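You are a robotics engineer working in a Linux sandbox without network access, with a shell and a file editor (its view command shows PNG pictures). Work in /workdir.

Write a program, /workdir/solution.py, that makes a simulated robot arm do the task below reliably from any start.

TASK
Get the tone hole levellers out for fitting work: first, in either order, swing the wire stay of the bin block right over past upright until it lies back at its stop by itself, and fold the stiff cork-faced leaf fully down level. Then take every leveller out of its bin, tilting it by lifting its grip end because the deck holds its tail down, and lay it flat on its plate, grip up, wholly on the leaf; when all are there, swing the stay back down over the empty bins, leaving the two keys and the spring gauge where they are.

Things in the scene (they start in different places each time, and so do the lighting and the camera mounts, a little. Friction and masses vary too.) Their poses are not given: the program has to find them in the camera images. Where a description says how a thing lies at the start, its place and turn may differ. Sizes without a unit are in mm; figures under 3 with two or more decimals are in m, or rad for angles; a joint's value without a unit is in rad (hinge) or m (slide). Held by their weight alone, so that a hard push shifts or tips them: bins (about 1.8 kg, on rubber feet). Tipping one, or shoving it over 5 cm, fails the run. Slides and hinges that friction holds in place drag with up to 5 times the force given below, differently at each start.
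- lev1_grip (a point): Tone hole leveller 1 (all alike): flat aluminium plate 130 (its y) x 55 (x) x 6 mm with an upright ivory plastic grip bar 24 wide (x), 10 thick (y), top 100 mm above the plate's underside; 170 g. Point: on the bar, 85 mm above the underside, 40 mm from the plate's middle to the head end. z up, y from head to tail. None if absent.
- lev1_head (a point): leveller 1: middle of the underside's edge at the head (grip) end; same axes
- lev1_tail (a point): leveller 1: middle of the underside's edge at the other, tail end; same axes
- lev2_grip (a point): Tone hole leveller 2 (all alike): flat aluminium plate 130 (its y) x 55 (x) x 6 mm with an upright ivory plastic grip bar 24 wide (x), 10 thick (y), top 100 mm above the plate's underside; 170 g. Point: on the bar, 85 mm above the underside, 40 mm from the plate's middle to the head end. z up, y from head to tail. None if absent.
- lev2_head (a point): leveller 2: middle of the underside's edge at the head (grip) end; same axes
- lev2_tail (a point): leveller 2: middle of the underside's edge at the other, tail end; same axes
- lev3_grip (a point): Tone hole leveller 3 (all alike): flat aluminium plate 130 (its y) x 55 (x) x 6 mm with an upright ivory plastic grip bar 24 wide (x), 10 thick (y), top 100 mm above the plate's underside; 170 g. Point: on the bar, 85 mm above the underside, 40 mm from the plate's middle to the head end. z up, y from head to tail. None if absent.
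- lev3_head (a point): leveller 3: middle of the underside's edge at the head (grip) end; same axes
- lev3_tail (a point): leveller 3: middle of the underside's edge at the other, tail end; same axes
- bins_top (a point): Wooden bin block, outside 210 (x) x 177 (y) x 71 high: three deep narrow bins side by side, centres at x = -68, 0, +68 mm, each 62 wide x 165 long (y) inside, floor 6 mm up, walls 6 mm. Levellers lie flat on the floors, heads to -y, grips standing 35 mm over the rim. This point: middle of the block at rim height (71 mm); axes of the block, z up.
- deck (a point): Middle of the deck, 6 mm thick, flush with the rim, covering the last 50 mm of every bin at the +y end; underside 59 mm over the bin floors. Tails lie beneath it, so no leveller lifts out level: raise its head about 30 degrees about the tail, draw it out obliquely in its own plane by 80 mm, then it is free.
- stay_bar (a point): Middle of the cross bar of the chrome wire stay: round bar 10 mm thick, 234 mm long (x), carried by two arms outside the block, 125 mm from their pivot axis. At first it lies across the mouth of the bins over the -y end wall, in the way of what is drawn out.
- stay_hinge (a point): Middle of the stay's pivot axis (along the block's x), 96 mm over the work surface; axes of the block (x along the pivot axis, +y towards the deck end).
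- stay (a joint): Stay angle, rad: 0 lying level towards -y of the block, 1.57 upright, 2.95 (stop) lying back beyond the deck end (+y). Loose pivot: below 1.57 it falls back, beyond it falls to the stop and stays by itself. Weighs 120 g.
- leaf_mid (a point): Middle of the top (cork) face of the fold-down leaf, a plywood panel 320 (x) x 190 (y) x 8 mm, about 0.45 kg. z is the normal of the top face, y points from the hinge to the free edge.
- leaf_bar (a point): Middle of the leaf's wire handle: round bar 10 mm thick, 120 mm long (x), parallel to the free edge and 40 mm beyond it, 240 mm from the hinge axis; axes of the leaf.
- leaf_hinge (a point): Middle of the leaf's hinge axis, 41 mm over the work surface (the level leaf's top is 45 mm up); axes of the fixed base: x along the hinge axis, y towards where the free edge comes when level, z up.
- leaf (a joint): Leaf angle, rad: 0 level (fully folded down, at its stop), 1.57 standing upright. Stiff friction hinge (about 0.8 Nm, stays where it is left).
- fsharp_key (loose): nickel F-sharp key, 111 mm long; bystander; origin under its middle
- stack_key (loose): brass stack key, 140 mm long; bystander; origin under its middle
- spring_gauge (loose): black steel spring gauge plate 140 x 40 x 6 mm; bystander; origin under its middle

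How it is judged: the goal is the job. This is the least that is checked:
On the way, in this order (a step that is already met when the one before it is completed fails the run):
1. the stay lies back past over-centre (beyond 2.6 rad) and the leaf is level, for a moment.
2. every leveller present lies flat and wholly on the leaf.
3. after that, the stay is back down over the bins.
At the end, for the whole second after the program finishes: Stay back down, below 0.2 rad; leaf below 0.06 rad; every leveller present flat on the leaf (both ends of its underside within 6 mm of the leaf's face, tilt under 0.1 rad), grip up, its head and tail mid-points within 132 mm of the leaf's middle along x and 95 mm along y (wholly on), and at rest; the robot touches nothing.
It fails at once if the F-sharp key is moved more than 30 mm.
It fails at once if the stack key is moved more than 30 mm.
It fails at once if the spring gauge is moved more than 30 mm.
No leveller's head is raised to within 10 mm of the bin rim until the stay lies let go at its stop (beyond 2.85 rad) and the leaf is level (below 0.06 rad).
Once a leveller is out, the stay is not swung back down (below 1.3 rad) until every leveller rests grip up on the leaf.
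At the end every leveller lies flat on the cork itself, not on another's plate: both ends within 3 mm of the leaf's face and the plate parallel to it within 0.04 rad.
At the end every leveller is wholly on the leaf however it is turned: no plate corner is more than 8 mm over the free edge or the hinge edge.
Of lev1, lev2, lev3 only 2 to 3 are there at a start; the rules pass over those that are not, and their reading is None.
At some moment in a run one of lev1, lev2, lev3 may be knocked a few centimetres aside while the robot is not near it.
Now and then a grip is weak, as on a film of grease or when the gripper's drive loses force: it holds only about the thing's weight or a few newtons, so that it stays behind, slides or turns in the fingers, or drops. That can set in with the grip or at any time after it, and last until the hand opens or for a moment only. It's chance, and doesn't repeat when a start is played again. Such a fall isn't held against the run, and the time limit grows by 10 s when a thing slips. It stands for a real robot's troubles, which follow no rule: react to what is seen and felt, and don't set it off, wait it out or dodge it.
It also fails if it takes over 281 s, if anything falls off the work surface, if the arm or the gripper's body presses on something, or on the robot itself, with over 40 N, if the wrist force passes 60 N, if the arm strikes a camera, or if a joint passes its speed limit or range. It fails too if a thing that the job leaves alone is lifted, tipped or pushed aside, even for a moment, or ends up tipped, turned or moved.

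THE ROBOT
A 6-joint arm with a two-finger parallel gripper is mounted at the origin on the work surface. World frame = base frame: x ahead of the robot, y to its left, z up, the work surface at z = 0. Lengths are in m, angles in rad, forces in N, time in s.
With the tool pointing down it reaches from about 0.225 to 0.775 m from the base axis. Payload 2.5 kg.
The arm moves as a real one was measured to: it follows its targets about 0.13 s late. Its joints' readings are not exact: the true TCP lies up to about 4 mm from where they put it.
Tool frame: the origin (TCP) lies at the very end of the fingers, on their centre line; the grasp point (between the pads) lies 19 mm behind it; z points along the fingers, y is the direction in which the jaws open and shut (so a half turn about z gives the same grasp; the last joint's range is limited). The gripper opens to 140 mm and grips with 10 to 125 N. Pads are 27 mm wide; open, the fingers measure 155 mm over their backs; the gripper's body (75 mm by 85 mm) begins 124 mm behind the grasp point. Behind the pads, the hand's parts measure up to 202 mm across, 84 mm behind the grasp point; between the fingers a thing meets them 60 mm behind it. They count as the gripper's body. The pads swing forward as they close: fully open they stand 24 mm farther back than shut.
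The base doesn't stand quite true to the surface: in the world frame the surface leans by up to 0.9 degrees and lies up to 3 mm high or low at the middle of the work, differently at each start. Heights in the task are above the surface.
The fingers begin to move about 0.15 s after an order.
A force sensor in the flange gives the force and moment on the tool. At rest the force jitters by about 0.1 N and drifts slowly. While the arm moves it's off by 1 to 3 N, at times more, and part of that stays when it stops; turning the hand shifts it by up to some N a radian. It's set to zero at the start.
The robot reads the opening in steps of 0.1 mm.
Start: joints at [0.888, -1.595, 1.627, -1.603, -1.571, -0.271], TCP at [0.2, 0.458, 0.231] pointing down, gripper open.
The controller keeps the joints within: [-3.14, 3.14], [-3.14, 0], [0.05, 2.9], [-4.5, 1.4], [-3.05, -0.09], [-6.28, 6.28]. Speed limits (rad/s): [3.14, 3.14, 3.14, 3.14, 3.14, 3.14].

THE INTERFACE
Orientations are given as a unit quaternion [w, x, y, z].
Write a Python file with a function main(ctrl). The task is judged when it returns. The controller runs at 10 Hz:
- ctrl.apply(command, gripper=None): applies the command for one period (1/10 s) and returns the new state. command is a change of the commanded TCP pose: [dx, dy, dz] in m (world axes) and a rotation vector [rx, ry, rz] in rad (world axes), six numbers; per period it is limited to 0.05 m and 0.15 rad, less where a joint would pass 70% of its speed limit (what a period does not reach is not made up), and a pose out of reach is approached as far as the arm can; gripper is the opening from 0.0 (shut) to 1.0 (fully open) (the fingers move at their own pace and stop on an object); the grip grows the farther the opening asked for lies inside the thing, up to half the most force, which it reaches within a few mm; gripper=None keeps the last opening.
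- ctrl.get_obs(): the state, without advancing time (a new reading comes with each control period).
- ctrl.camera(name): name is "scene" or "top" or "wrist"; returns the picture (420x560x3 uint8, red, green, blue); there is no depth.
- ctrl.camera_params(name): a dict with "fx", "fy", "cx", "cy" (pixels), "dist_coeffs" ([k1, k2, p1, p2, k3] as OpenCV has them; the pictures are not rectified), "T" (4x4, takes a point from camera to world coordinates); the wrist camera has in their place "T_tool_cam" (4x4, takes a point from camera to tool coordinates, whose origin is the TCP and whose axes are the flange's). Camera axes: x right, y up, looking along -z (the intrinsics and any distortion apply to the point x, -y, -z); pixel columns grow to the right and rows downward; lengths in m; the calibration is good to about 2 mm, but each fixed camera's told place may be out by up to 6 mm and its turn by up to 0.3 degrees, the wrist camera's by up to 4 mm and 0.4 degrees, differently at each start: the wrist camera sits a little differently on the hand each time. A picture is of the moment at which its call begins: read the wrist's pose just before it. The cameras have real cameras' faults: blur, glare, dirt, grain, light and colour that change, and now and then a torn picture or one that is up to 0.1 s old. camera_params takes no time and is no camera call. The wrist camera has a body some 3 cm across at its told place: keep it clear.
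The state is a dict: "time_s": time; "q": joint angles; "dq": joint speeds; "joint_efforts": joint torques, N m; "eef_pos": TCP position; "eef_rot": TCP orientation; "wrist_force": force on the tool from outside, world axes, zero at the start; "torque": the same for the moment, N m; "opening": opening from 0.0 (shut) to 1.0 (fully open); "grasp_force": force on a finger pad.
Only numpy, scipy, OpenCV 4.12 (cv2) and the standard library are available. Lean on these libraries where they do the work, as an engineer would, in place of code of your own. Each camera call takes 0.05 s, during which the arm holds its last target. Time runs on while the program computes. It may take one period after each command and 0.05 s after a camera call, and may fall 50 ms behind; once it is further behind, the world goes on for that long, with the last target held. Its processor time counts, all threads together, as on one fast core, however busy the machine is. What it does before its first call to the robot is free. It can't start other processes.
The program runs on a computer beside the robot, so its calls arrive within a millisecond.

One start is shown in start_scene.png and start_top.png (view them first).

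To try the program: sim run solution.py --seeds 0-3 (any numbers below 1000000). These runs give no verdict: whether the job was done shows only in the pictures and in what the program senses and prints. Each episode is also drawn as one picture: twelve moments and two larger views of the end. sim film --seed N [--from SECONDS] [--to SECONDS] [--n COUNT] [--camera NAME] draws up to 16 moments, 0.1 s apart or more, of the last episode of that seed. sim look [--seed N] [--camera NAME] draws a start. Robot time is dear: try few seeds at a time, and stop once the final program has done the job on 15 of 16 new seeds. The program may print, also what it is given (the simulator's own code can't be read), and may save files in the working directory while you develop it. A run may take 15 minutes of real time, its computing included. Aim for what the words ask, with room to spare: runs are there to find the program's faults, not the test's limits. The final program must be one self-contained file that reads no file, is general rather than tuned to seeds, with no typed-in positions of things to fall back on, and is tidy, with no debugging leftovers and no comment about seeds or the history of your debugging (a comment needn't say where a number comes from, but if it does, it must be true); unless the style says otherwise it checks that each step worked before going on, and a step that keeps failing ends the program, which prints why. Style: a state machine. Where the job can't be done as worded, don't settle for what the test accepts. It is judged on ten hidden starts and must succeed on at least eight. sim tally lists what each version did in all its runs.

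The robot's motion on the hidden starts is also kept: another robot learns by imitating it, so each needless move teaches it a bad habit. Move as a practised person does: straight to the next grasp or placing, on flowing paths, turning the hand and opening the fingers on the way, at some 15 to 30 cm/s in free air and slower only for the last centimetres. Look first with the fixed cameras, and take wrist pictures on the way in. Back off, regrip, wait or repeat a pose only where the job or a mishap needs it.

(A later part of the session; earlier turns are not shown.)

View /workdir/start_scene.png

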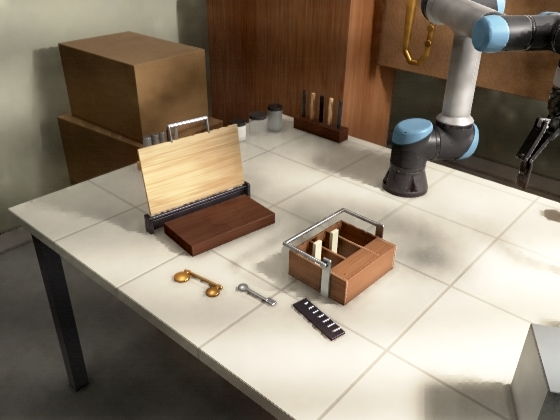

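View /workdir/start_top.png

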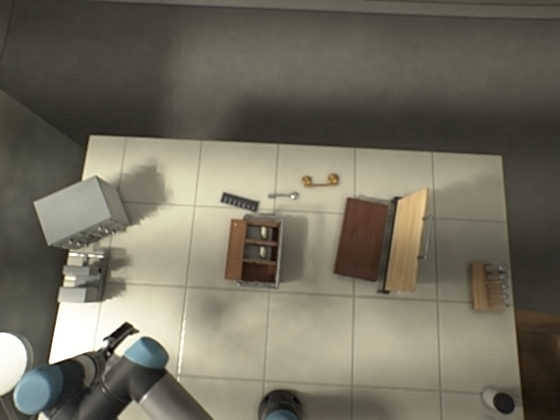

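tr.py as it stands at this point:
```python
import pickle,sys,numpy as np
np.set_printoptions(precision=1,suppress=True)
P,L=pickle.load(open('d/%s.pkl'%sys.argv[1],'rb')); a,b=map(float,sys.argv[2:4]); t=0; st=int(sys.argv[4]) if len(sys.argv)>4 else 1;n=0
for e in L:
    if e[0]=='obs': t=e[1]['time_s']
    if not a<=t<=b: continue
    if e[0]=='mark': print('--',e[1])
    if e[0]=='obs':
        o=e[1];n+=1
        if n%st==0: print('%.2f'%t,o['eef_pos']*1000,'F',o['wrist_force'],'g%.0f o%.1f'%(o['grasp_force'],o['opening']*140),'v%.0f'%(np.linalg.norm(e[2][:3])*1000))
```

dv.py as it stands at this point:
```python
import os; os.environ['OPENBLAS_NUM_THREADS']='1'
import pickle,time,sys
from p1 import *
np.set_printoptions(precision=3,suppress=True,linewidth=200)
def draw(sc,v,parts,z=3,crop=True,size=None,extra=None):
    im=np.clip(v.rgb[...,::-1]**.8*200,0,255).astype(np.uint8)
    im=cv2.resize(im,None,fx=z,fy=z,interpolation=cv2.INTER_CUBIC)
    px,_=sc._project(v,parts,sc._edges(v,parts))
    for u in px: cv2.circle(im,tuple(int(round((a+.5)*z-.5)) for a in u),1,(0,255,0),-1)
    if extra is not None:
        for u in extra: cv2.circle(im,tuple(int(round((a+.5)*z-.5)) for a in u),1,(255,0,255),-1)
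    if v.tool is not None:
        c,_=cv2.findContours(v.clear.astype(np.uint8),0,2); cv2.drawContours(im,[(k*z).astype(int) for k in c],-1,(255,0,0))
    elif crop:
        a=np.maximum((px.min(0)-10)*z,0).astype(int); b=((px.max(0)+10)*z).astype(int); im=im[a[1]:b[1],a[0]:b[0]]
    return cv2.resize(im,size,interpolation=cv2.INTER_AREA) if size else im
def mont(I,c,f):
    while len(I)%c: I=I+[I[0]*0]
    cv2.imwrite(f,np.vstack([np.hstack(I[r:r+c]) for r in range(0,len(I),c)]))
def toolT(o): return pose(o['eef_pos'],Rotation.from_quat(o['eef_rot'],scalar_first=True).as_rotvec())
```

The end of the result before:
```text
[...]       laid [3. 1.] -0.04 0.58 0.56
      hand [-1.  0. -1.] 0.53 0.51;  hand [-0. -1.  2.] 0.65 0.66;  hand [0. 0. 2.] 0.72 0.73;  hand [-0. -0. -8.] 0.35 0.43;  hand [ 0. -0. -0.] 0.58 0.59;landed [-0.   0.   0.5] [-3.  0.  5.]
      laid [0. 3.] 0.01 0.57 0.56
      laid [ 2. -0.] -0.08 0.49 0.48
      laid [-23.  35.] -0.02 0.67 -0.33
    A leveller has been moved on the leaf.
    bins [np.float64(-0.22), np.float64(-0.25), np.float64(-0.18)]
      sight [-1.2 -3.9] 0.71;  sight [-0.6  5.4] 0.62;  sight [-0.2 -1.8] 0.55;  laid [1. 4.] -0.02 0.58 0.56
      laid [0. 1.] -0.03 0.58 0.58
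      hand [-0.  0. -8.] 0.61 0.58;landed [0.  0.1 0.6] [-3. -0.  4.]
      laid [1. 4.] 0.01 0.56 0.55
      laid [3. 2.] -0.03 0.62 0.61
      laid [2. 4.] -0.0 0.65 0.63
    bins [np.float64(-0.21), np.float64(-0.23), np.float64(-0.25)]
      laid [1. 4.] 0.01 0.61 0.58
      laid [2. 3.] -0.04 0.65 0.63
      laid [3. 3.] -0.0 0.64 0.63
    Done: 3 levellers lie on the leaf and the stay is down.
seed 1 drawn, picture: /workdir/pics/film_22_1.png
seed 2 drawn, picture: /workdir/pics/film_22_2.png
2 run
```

```bash
cd /workdir; python3 tr.py r2 3.2 8; python3 tr.py r2 15 19.6 2;python3 tr.py r2 25.3 28.5; cat > rp.py <<'E'
import os; os.environ['OPENBLAS_NUM_THREADS']='1'
import pickle,time,sys
exec(compile(''.join(open('p%d.py'%k).read() for k in(1,2,3,4)),'dev.py','exec'))
np.set_printoptions(precision=3,suppress=True,linewidth=200)
def toolT(o): return pose(o['eef_pos'],Rotation.from_quat(o['eef_rot'],scalar_first=True).as_rotvec())
def mont(I,c,f):
    while len(I)%c: I=I+[I[0]*0]
    cv2.imwrite(f,np.vstack([np.hstack(I[r:r+c]) for r in range(0,len(I),c)]))
def shots(name,a=0,b=999,names=('scene','top','wrist'),states=None):
    P,L=pickle.load(open('d/%s.pkl'%name,'rb')); prev=None; tw=np.zeros(6); m=None
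    for e in L:
        if e[0]=='mark': m=e
        if e[0]=='obs':
            T=toolT(e[1])
            if prev is not None: tw=np.r_[(T-prev)[:3,3],turn_between(prev,T)]/.1
            prev=T
        if e[0]=='img' and a<=e[2]['time_s']<=b and e[1] in names and (states is None or m[1] in states):
            o=e[2];T=toolT(o); robot=[transform(T,k) for k in hand_bodies(o['opening']*.14)]
            v=View(e[1],e[3],P[e[1]],T,tw,robot) if e[1]=='wrist' else View(e[1],e[3],P[e[1]],T,tw*0,robot+arm_bodies(o['q'],T))
            v.t=o['time_s']; v.o=o; sc=Scene(); sc.x=e[4].copy(); yield v,sc,m
def pic(v,sc,levs=(),parts=None,size=(560,420),crop=None):
    z=3; im=cv2.resize(np.clip(v.rgb[...,::-1]**.8*200,0,255).astype(np.uint8),None,fx=z,fy=z,interpolation=cv2.INTER_CUBIC)
    C=np.linalg.inv(sc.camera(v) if v.fitted is None else v.fitted); F=sc.frames()
    def dots(p,c):
        for u in v.pixels(transform(C,p)): cv2.circle(im,tuple(int(round((a+.5)*z-.5)) for a in u),2 if v.name=='wrist' else 1,c,-1)
    if parts:
        for p,e in zip(parts,sc._edges(v,parts)): dots(transform(F[p],e[0]),(0,255,0))
    for T,c in zip(levs,[(255,0,255),(0,0,255),(255,0,0),(0,255,255)]): dots(transform(T,LEVELLER.points),c)
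    c,_=cv2.findContours(v.clear.astype(np.uint8),1,2); cv2.drawContours(im,[(k*z).astype(int) for k in c],-1,(255,0,0),2)
    if crop is None and v.name!='wrist': crop=(110,70,470,340)
    if crop: im=im[crop[1]*z:crop[3]*z,crop[0]*z:crop[2]*z]
    im=cv2.resize(im,size,interpolation=cv2.INTER_AREA); cv2.putText(im,'%.1f'%v.t,(5,20),0,.7,(0,0,255),2); return im
E
cat > t4.py <<'E'
from rp import *
I=[pic(v,sc,parts=BLOCK_PARTS,size=(480,360)) for v,sc,m in shots('r2',1,7.7)]
for n,a,b in(('r1',15,23),('r2',28,33)):
  for v,sc,m in shots(n,a,b,('wrist',)):
    if m[2] is None: continue
    sc.P*=1e-3; sc.P[3:11,3:11]*=1e-5; k=sc.update(v,BLOCK_PARTS); print(v.t,k,getattr(sc,'quality',0),(v.fitted-sc.camera(v))[:3,3]*1000,v.twist)
    f=best_pose([Cues(sc,v)],poses_in_bin(sc.frames()['block'],-.068))
    I.append(pic(v,sc,[f],parts=BLOCK_PARTS,size=(480,360)))
mont(I[:20],4,'a.png')
E
python3 t4.py
```

View /workdir/a.png

```text
3.21 [427.3 150.5  90.9] F [-2.1 -1.8  0.2] g0 o34.0 v8
3.31 [427.2 150.6  82.5] F [-1.5 -2.2  0.7] g0 o34.0 v5
3.41 [427.1 150.6  77.2] F [-1.4 -0.5  0.1] g0 o34.0 v0
3.51 [427.2 150.6  75.4] F [-1.4 -1.7  0.7] g0 o24.1 v0
3.61 [427.2 150.4  75.1] F [-4.5 -3.5  6.6] g23 o8.7 v0
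3.71 [427.1 150.5  75.6] F [-1.3 -3.1 -1.1] g23 o8.7 v5
3.81 [427.1 150.4  79.4] F [-2.1 -2.3 -2.3] g22 o8.7 v10
3.91 [427.2 151.   88.1] F [-3.  -4.4 -3. ] g22 o8.7 v17
4.01 [428.  152.9 102.1] F [-5.5 -8.7 -3. ] g22 o8.7 v19
4.11 [429.9 157.6 119. ] F [-8.  -9.3 -0.4] g22 o8.7 v19
4.21 [432.8 164.9 136.1] F [-8.8 -8.6  1.5] g22 o8.7 v19
4.31 [436.7 174.4 152. ] F [ -8.1 -10.8   3.6] g22 o8.7 v19
4.41 [441.4 186.4 166.4] F [-10.1  -9.7   7.1] g5 o11.4 v19
4.51 [446.6 199.5 178.9] F [-15.7 -14.5  19. ] g8 o11.6 v19
4.61 [451.1 210.7 186.4] F [-0.2  0.   2.9] g1 o11.5 v26
-- recover
4.71 [448.4 205.5 183.6] F [-1.8 -3.5 -0.4] g0 o11.5 v15
4.81 [449.9 208.2 185.7] F [-0.6 -0.  -0.9] g0 o20.5 v4
4.91 [450.7 210.  190.5] F [-2.2 -2.1 -2.4] g0 o22.0 v11
5.01 [450.9 210.3 200.2] F [-1.8 -1.9 -3.6] g0 o22.0 v17
5.11 [451.1 210.4 214.9] F [-1.2 -2.3 -1.8] g0 o22.0 v17
5.21 [451.2 210.3 230.7] F [-2.3 -1.8 -1. ] g0 o22.0 v11
5.31 [451.1 210.2 242.7] F [-1.9 -0.4 -1. ] g0 o22.0 v4
5.41 [451.  210.1 249. ] F [-2.5 -0.1  0.7] g0 o22.0 v0
5.51 [450.9 210.1 251. ] F [-2.6 -1.1 -0.3] g0 o22.0 v0
5.61 [450.8 210.1 251.3] F [-2.  -0.9 -0.5] g0 o22.0 v0
5.71 [450.8 210.1 251.4] F [-1.8 -1.1 -0.1] g0 o22.0 v0
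-- choose
-- open_stay
6.20 [450.6 209.7 251.2] F [-1.2 -0.5 -0. ] g0 o22.0 v4
6.30 [449.5 207.1 248.9] F [-0.1 -1.4  0.2] g0 o31.7 v10
6.40 [446.9 201.1 243.5] F [-1.9 -0.5  0.7] g0 o34.0 v15
6.55 [442.4 191.  233.3] F [-0.9 -1.   0.5] g0 o34.0 v11
6.65 [440.6 187.1 225.2] F [-2.  -1.5 -0.6] g0 o34.0 v9
6.75 [439.7 185.2 216.1] F [-0.3 -0.5  0.5] g0 o34.0 v9
6.85 [439.4 184.7 206.8] F [-1.  -0.8  0.9] g0 o34.0 v9
6.95 [439.3 184.6 197.5] F [-1.6 -0.7  1. ] g0 o34.0 v9
7.05 [439.3 184.7 188.2] F [-1.9 -0.5  0.3] g0 o34.0 v9
7.15 [439.3 184.8 179.1] F [-0.5 -0.8  1.1] g0 o34.0 v8
7.25 [439.3 184.9 171. ] F [-2.7 -1.3  0.5] g0 o34.0 v5
7.35 [439.2 184.9 165.8] F [-2.4  0.1 -0.6] g0 o34.0 v0
7.45 [439.3 184.9 164.1] F [-1.6 -0.7 -0. ] g0 o24.1 v0
7.55 [439.3 185.  163.8] F [-2.  -0.8  0.3] g0 o7.9 v0
7.65 [439.3 184.9 163.7] F [-2.2 -0.9  0.2] g0 o7.8 v0
-- recover
7.75 [439.3 185.  163.7] F [-2.2 -0.8 -0.1] g0 o7.8 v0
7.85 [439.3 185.  164.3] F [-2.5 -1.2 -0.6] g0 o17.7 v4
7.95 [439.1 184.8 168.1] F [-2.7 -1.7 -0.9] g0 o22.0 v11
-- recover
15.12 [442.1 189.7 166.2] F [-2.3 -0.8  0.2] g0 o7.8 v0
15.32 [441.9 189.6 170.6] F [-2.5 -0.4  0.1] g0 o22.0 v11
15.52 [442.  189.4 194.7] F [-2.2 -1.3 -0.6] g0 o22.0 v17
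15.72 [442.1 189.1 222.4] F [-1.3 -1.1 -0. ] g0 o22.0 v4
15.92 [441.9 189.  230.7] F [-2.   0.3  0.2] g0 o22.0 v0
16.12 [441.8 188.9 231.2] F [-2.1 -0.6  0.6] g0 o22.0 v0
-- choose
-- open_stay
16.72 [441.2 187.2 226.6] F [-2.  -1.6  0.4] g0 o22.0 v9
16.97 [438.1 178.1 202.5] F [-0.4 -0.7  1.1] g0 o34.0 v23
17.17 [433.3 165.4 167.5] F [-3.8 -1.6 -0.2] g0 o34.0 v15
17.42 [430.2 157.7 140.1] F [-1.7 -0.8 -0.2] g0 o34.0 v9
17.62 [429.5 156.  121.3] F [-0.8 -1.7  1.3] g0 o34.0 v9
17.82 [429.5 156.  102.5] F [-1.1 -0.9  0.4] g0 o34.0 v9
18.02 [429.5 156.2  85.1] F [-1.9 -2.8  0.8] g0 o34.0 v5
18.22 [429.5 156.3  78.1] F [-1.2 -0.6  1. ] g0 o24.1 v0
18.42 [429.7 156.7  78.4] F [ 0.4  3.  -1.9] g22 o8.7 v5
18.62 [429.8 157.3  90.9] F [-0.9  0.1 -5.1] g22 o8.7 v17
18.82 [432.2 163.5 121.5] F [-7.7 -8.1 -0.1] g22 o8.7 v19
19.02 [439.  180.2 154.5] F [ -8.3 -10.5   2.1] g21 o8.7 v19
19.22 [449.1 205.3 181.4] F [-12.9 -15.2  16.9] g8 o11.6 v19
19.42 [461.8 237.9 197.8] F [-2.7 -4.   0.6] g1 o11.5 v19
25.37 [ 453.2 -418.3  255.6] F [-1.5 -1.2 -0.3] g0 o24.1 v0
25.47 [ 453.1 -418.3  255.4] F [-3.1  0.2  5.2] g46 o7.8 v0
25.57 [ 453.1 -418.   255.5] F [-1.5 -6.1  2.6] g46 o7.8 v5
25.67 [ 453.1 -414.2  255.5] F [-0.7 -7.1  2.4] g46 o7.8 v10
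25.77 [ 453.1 -405.4  255.5] F [ 0.1 -8.   2.5] g46 o7.8 v16
25.87 [ 453.  -391.5  254.8] F [-1.1 -7.4  3.5] g46 o7.8 v17
25.97 [ 453.  -375.1  253.2] F [-2.5 -7.4  4.3] g46 o7.8 v17
26.07 [ 453.  -358.2  250.4] F [-3.6 -6.3  7.5] g46 o7.8 v17
26.17 [ 452.9 -341.2  246.2] F [-3.4 -4.9  8.1] g46 o7.8 v17
26.27 [ 452.8 -324.6  240.4] F [-3.3 -5.6  3.3] g46 o7.8 v17
26.37 [ 452.8 -308.4  233.8] F [-2.8 -4.5  5.4] g45 o7.8 v17
26.47 [ 452.8 -292.8  226. ] F [-1.9 -6.   3. ] g45 o7.8 v17
26.57 [ 452.8 -277.9  216.7] F [-1.8 -5.   4. ] g45 o7.8 v17
26.67 [ 452.8 -263.5  206.7] F [-1.1 -3.9  5.7] g45 o7.8 v17
26.77 [ 452.8 -250.   195.6] F [-1.6 -3.1  7.3] g45 o7.6 v17
26.87 [ 452.8 -237.4  183.6] F [-1.6 -2.8  3.7] g45 o7.6 v17
26.97 [ 452.8 -225.7  170.8] F [-2.7 -4.6  4.4] g45 o7.6 v16
27.07 [ 452.8 -215.4  157.7] F [-0.8 -2.   4.2] g44 o7.6 v15
27.17 [ 452.8 -206.6  144.9] F [ 0.1 -4.8  4.6] g44 o7.6 v14
27.27 [ 452.9 -199.1  132.2] F [ 0.4 -4.3  3. ] g44 o7.6 v14
27.37 [ 452.9 -192.8  120. ] F [-0.6 -3.2  2.4] g44 o7.6 v13
27.47 [ 453.  -187.7  108.2] F [ 1.  -6.8  1.5] g43 o7.6 v12
27.57 [ 453.  -183.4   96.9] F [ 2.1 -7.5  1.4] g43 o7.6 v11
27.67 [ 453.  -179.9   86.1] F [ 1.8 -7.8  2.9] g43 o7.6 v10
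27.77 [ 453.1 -177.2   75.8] F [ 1.7 -7.5  2.3] g43 o7.6 v10
27.87 [ 453.2 -175.    66.1] F [ 1.1 -7.1  2.8] g43 o7.6 v10
27.97 [ 453.2 -173.2   56.4] F [ 2.9 -7.3  4.1] g43 o7.6 v10
28.07 [ 453.3 -172.    46.8] F [ 1.9 -9.1  4.1] g43 o7.6 v10
28.17 [ 453.3 -171.1   37.4] F [ 1.1 -8.   3.2] g43 o7.6 v8
28.27 [ 453.3 -170.7   29.1] F [ 2.5 -9.5  4.3] g42 o7.6 v5
28.37 [ 453.4 -170.6   23.5] F [  3.5 -10.2   4.7] g42 o7.6 v1
28.47 [ 453.6 -170.7   22.3] F [-15.5   1.9  51.3] g47 o7.6 v1
15.35 True (np.float64(0.7326732673267327), np.float64(0.18094195400841073)) [ 0.325 -0.068 -0.093] [-0.008  0.042  0.2   -0.003 -0.009  0.092]
15.8 True (np.float64(0.7049180327868853), np.float64(0.053943530027451406)) [ 0.183 -1.359 -0.046] [-0.052  0.239  0.009  0.002 -0.001  0.568]
16.15 True (np.float64(0.6222222222222222), np.float64(0.43899604876988535)) [-1.064  2.14  -0.056] [-0.061  0.239  0.001  0.003 -0.005  0.517]
17.6 True (np.float64(0.841726618705036), np.float64(1.3540942246762144)) [-1.376  2.44   0.407] [-0.01   0.023  0.035 -0.314 -0.115 -0.   ]
18.45 True (np.float64(0.5764705882352941), np.float64(3.768193258633371)) [1.483 0.409 0.22 ] [ 0.017 -0.041  0.073 -0.294 -0.066  0.046]
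19.3 True (np.float64(0.5115384615384615), np.float64(2.2256135012226705)) [ 1.506 -0.835 -0.096] [ 0.077 -0.235 -0.     0.89   0.301 -0.069]
20.15 True (np.float64(0.7142857142857143), np.float64(1.8449288684485345)) [1.735 2.612 0.197] [-0.085 -0.248 -0.016 -0.013 -0.039 -0.489]
30.1667 True (np.float64(0.6811594202898551), np.float64(1.0075411142649624)) [-0.762 -0.219 -0.098] [-0.026  0.274  0.     0.004  0.006 -0.257]
30.6167 True (np.float64(0.4801762114537445), np.float64(0.732080873522134)) [-0.448 -1.974  0.008] [-0.025  0.272  0.001  0.003  0.004 -0.253]
30.9667 True (np.float64(0.5692307692307692), np.float64(1.3119791254963962)) [-0.512 -2.858  0.209] [-0.02   0.217 -0.004  0.004  0.003 -0.198]
32.3167 True (np.float64(0.7887323943661971), np.float64(11.724056744480144)) [-1.715 -4.155 -1.23 ] [ 0.003  0.011  0.016 -0.155  0.065 -0.002]
```

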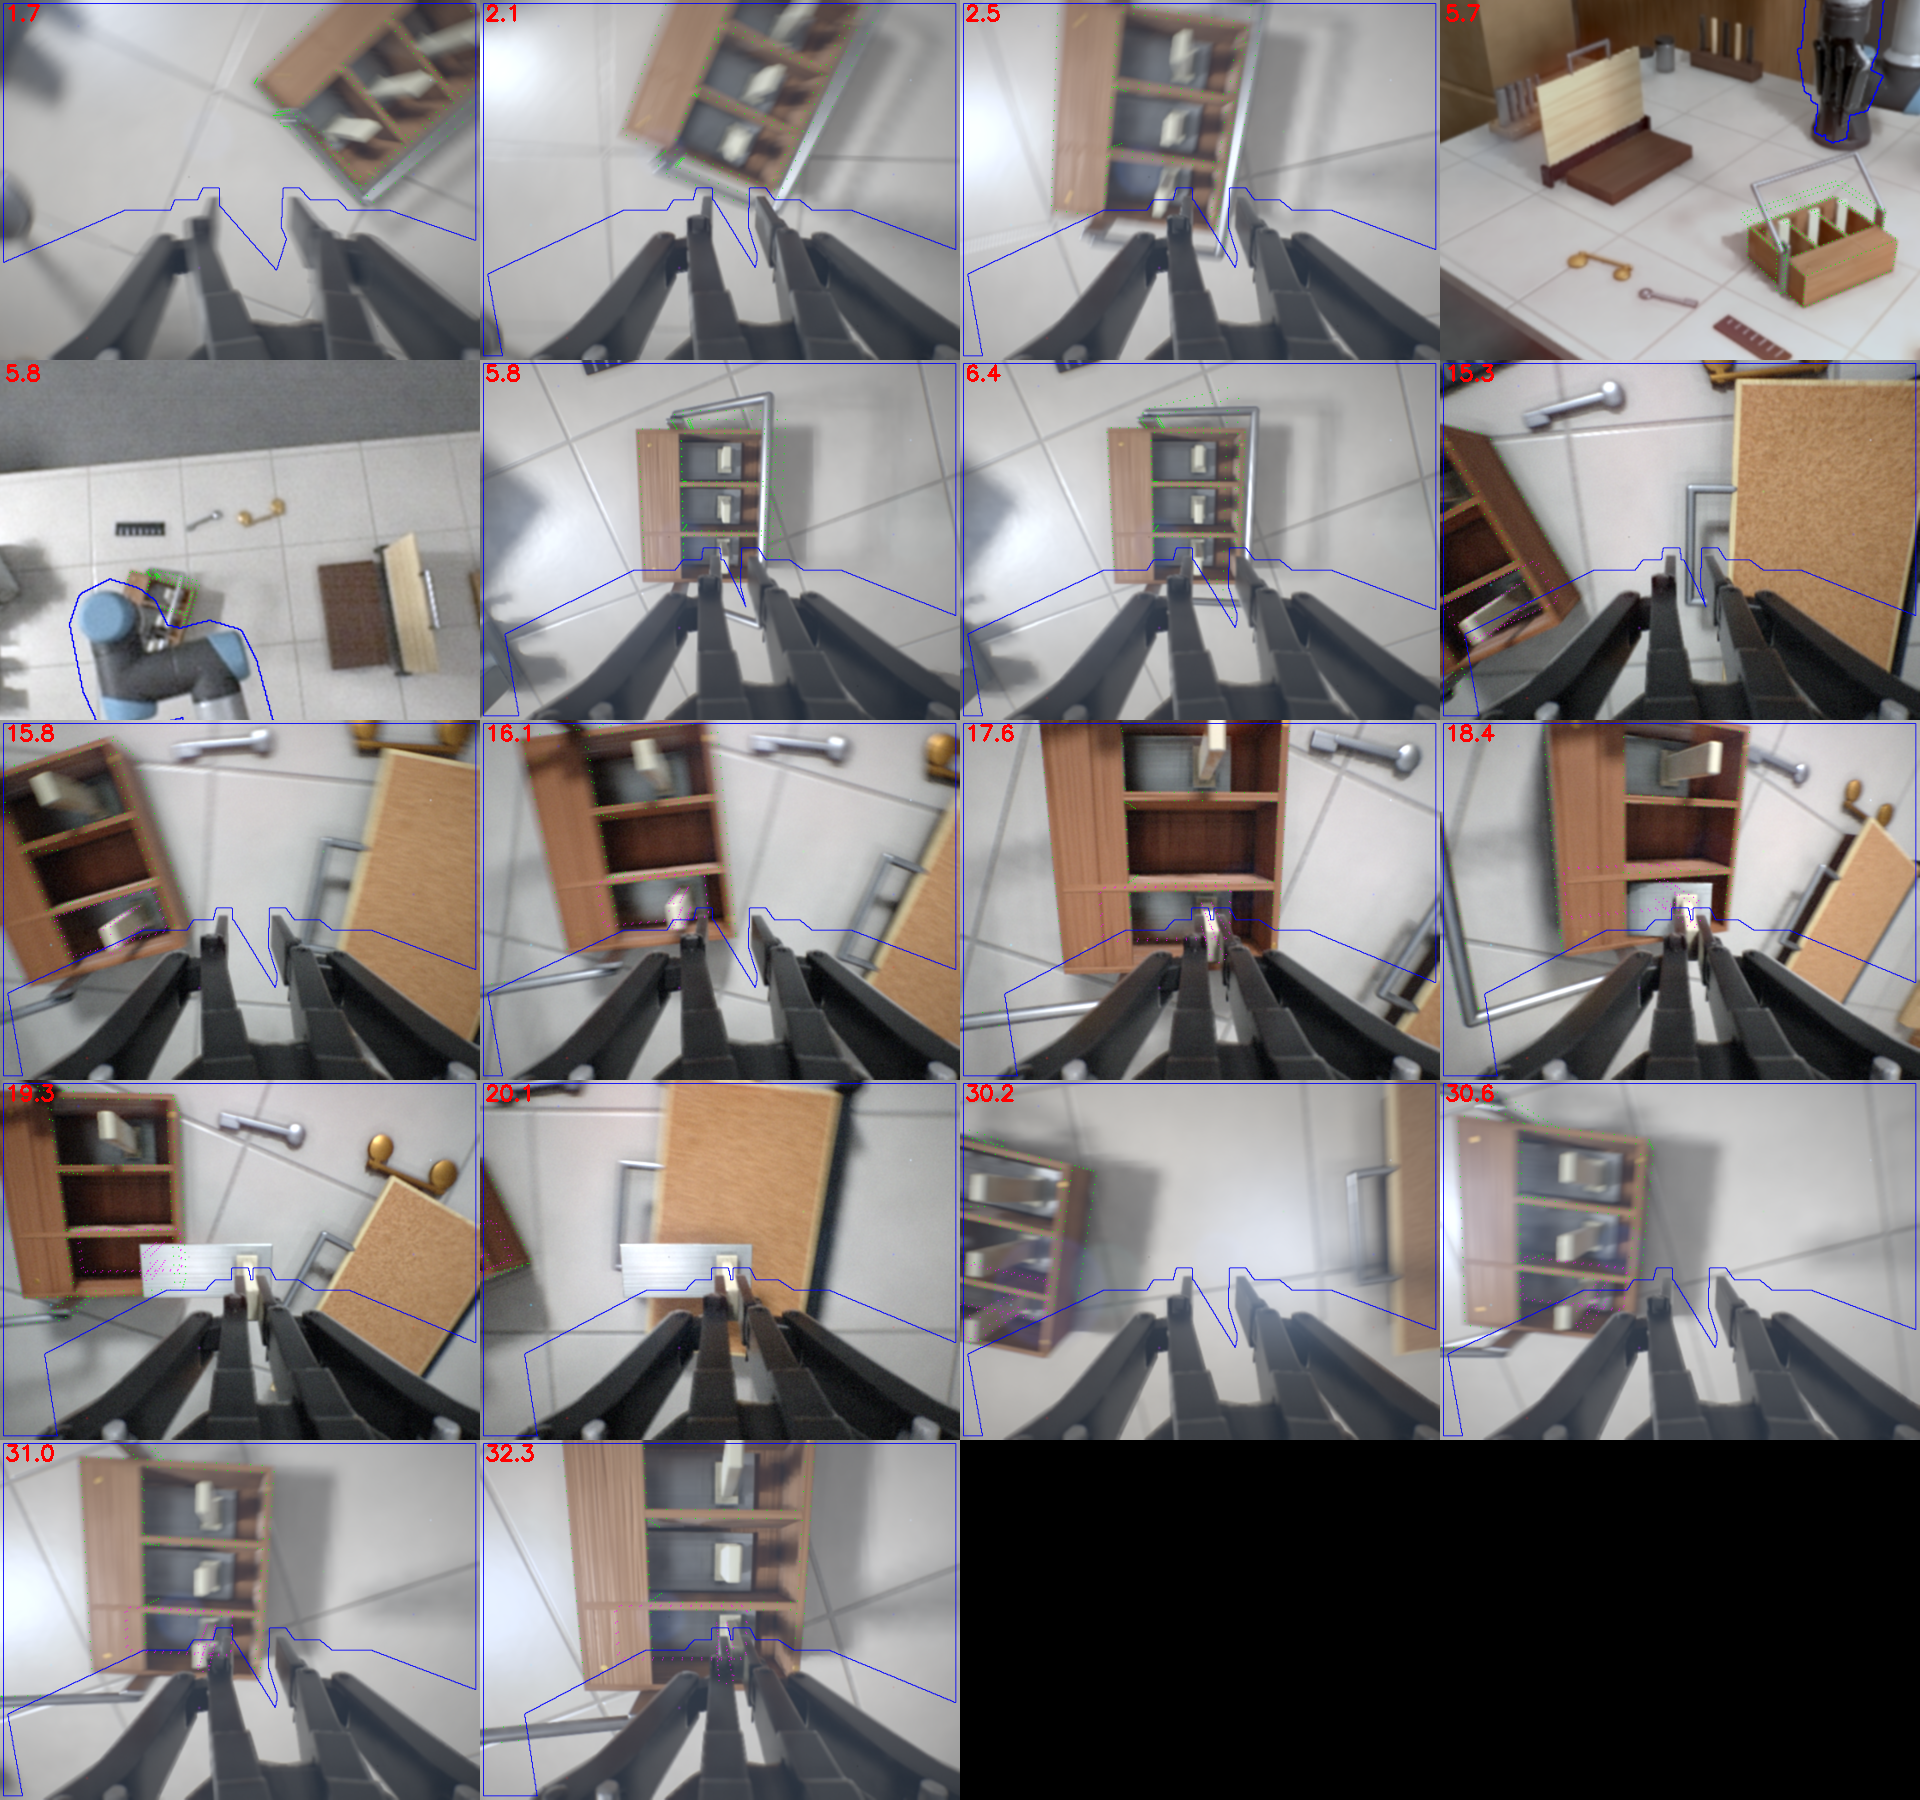

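```bash
cd /workdir; python3 tr.py r2 0 99 | grep -A32 -m1 -B4 close_stay;  python3 tr.py r1 31.5 44 3; sim film --seed 1 --from 31 --to 42 --n 16
```

```text
54.87 [ 533.6 -345.6  107. ] F [-3.2  0.1  5.1] g32 o9.0 v1
54.97 [ 533.8 -345.7  107. ] F [-3.5  0.4  6.5] g32 o9.0 v1
55.07 [ 533.7 -345.6  106.9] F [-1.8 -1.2  0.2] g0 o18.9 v0
-- choose
-- close_stay
55.17 [ 533.6 -345.5  107.6] F [-2.  -1.3 -0.1] g0 o32.9 v5
55.27 [ 533.5 -345.5  111.7] F [-1.8 -0.8 -1.3] g0 o33.1 v10
55.37 [ 533.5 -345.6  121. ] F [-0.5 -2.8 -2.3] g0 o33.1 v18
55.47 [ 533.5 -345.8  136.1] F [-0.2 -1.3 -0.8] g0 o33.1 v18
55.57 [ 533.6 -344.   152.3] F [-0.6 -1.8 -0.7] g0 o33.1 v13
55.67 [ 533.4 -336.   163.2] F [-1.1 -2.4 -1.1] g0 o33.1 v18
55.77 [ 533.1 -320.2  168. ] F [-2.1 -1.7  0.9] g0 o33.1 v25
55.87 [ 532.9 -297.6  169.7] F [-1.7 -1.3  0.7] g0 o34.0 v27
55.97 [ 532.5 -271.5  170.4] F [-3.  -2.  -0.1] g0 o34.0 v27
56.07 [ 532.  -244.2  170.5] F [-1.7 -2.2 -0.5] g0 o34.0 v27
56.17 [ 531.6 -216.8  170.6] F [-0.4 -1.7  1.4] g0 o34.0 v27
56.27 [ 531.1 -189.3  170.5] F [-2.6 -0.7 -1.8] g0 o34.0 v27
56.37 [ 530.6 -161.9  170.4] F [-0.8 -2.8  0.5] g0 o34.0 v27
56.47 [ 530.1 -134.3  170.4] F [-1.9 -0.1 -1.9] g0 o34.0 v27
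56.57 [ 529.6 -106.8  170.3] F [-2.3 -1.   0.6] g0 o34.0 v27
56.67 [529.1 -79.4 170.2] F [-1.7 -1.5 -2.9] g0 o34.0 v27
56.77 [528.6 -51.9 170.2] F [-1.7 -3.1 -0.3] g0 o34.0 v27
56.87 [528.2 -24.5 170.2] F [ 1.  -0.7 -1.5] g0 o34.0 v27
56.97 [527.6   3.  170.1] F [-0.3 -1.9 -0. ] g0 o34.0 v27
57.07 [527.1  30.5 170.1] F [-1.8 -2.3  0.8] g0 o34.0 v27
57.17 [526.7  57.9 170. ] F [-2.7 -2.3 -0.6] g0 o34.0 v27
57.27 [526.1  85.4 169.9] F [-2.2 -2.8 -0.8] g0 o34.0 v27
57.37 [525.7 112.9 170. ] F [-0.  -2.1  0.9] g0 o34.0 v27
57.47 [525.2 140.4 170. ] F [-0.9 -1.2  0.4] g0 o34.0 v27
57.57 [524.7 167.8 170. ] F [-1.5 -1.5  0.9] g0 o34.0 v27
57.72 [523.9 201.1 169.8] F [-2.2 -2.3 -0.9] g0 o34.0 v28
57.82 [523.7 224.2 169.9] F [-3.3 -2.1  0.3] g0 o34.0 v28
57.92 [523.4 250.6 169.9] F [-2.2 -4.1  0.1] g0 o34.0 v28
58.02 [522.9 277.8 169.9] F [-2.  -2.   0.1] g0 o34.0 v27
58.17 [522.1 310.8 169.6] F [-2.3 -2.7 -0.8] g0 o34.0 v25
58.27 [521.8 331.3 169.4] F [-3.  -3.1 -0.5] g0 o34.0 v19
58.37 [521.5 350.3 168.9] F [-2.5 -0.6  1. ] g0 o34.0 v12
31.75 [ 584.7 -232.4  160.9] F [-5.4  0.2 -2.1] g30 o8.9 v1
32.05 [ 584.7 -232.4  158.5] F [-4.8  0.6 -1.7] g30 o8.9 v1
-- recover
32.35 [ 584.7 -232.4  155.5] F [-5.6  0.7 -1.3] g30 o8.9 v2
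32.65 [ 584.7 -232.3  150.7] F [-4.7 -0.2 -2.2] g30 o8.9 v2
32.95 [ 584.7 -232.4  146. ] F [-5.   0.5 -1. ] g30 o8.9 v2
33.25 [ 584.7 -232.4  141.2] F [-4.9  0.2 -0.8] g30 o8.9 v2
33.55 [ 584.7 -232.4  136.4] F [-5.5  0.8 -1.9] g30 o8.9 v2
33.85 [ 584.6 -232.4  131.5] F [-4.6  0.5 -2. ] g30 o8.9 v2
34.15 [ 584.7 -232.4  126.8] F [-4.6  0.6 -2. ] g30 o8.9 v2
34.45 [ 584.6 -232.4  121.9] F [-4.8  0.1 -1.4] g30 o8.9 v2
34.75 [ 585.6 -232.6  119.3] F [-6.9  3.  13.7] g32 o8.9 v3
-- search
35.05 [ 584.2 -232.5  123.1] F [-4.1 -0.  -1.6] g0 o32.9 v9
35.35 [ 576.7 -231.6  157.2] F [-5.5 -0.9 -1.1] g0 o32.9 v14
35.65 [ 559.5 -201.5  183.6] F [-4.3  0.   0.4] g0 o32.9 v9
35.95 [ 552.  -187.2  190.8] F [-4.2 -0.2  0.8] g0 o32.9 v0
-- choose
-- close_stay
39.33 [ 551.5 -185.9  190.9] F [-4.3  0.4 -0.1] g0 o32.9 v7
39.62 [ 547.5 -155.9  189.7] F [-3.5 -1.6  0.3] g0 o32.9 v24
39.92 [537.4 -81.1 186.7] F [-2.7 -2.1 -0. ] g0 o32.9 v28
40.23 [526.    1.2 183.3] F [-2.9  2.  -0.6] g0 o34.0 v28
40.52 [514.4  83.7 179.9] F [-3.2 -0.2 -1.6] g0 o34.0 v28
40.88 [502.6 167.5 176.5] F [-4.4 -0.   1.4] g0 o34.0 v28
41.23 [490.4 254.3 172.9] F [-2.5 -2.1  0. ] g0 o34.0 v27
41.58 [481.5 315.5 168.4] F [-2.9 -2.1  1. ] g0 o34.0 v10
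41.88 [479.  333.9 150.7] F [-2.4 -0.9  0.9] g0 o34.0 v10
42.27 [478.6 335.3 119.1] F [-1.4 -0.5  1.6] g0 o34.0 v9
-- choose
-- pick
42.58 [478.3 335.2 110. ] F [-2.7  0.7 -0.4] g0 o34.0 v10
42.88 [479.2 333.7 152.3] F [-2.3 -0.   0.1] g0 o34.0 v14
43.17 [485.5 291.9 174.9] F [-3.   2.4  0.5] g0 o34.0 v27
43.48 [497.2 212.4 176.1] F [-3.8  1.1  1.8] g0 o34.0 v28
43.77 [509.1 130.7 176.2] F [-3.4  0.7  1.6] g0 o34.0 v28
picture: /workdir/pics/part_0_1.png
```

View /workdir/pics/part_0_1.png

```bash
cd /workdir; sim film --seed 2 --from 54.8 --to 59.3 --n 16 | tee f.log; cp $(awk '{print $2}' f.log) b.png
```

View /workdir/b.png

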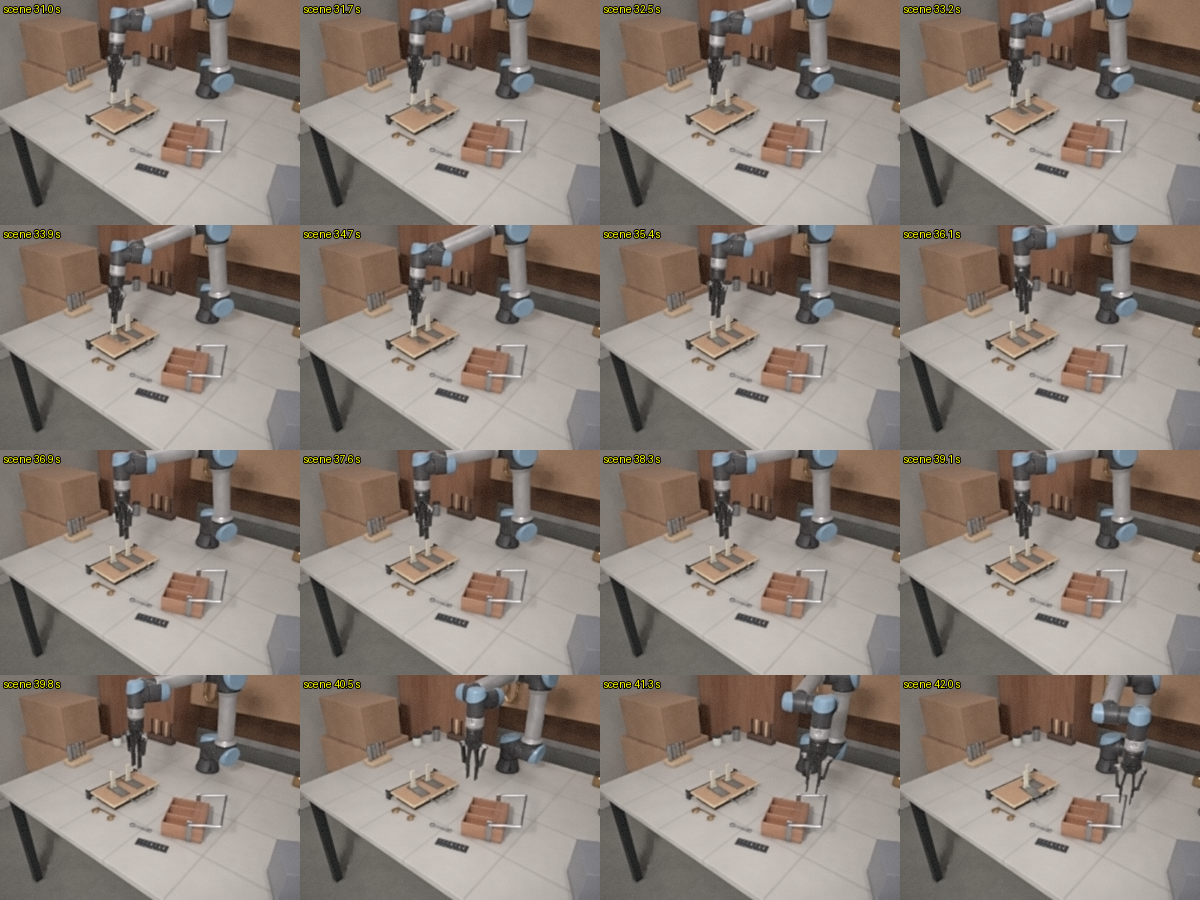

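```text
picture: /workdir/pics/part_1_2.png
```

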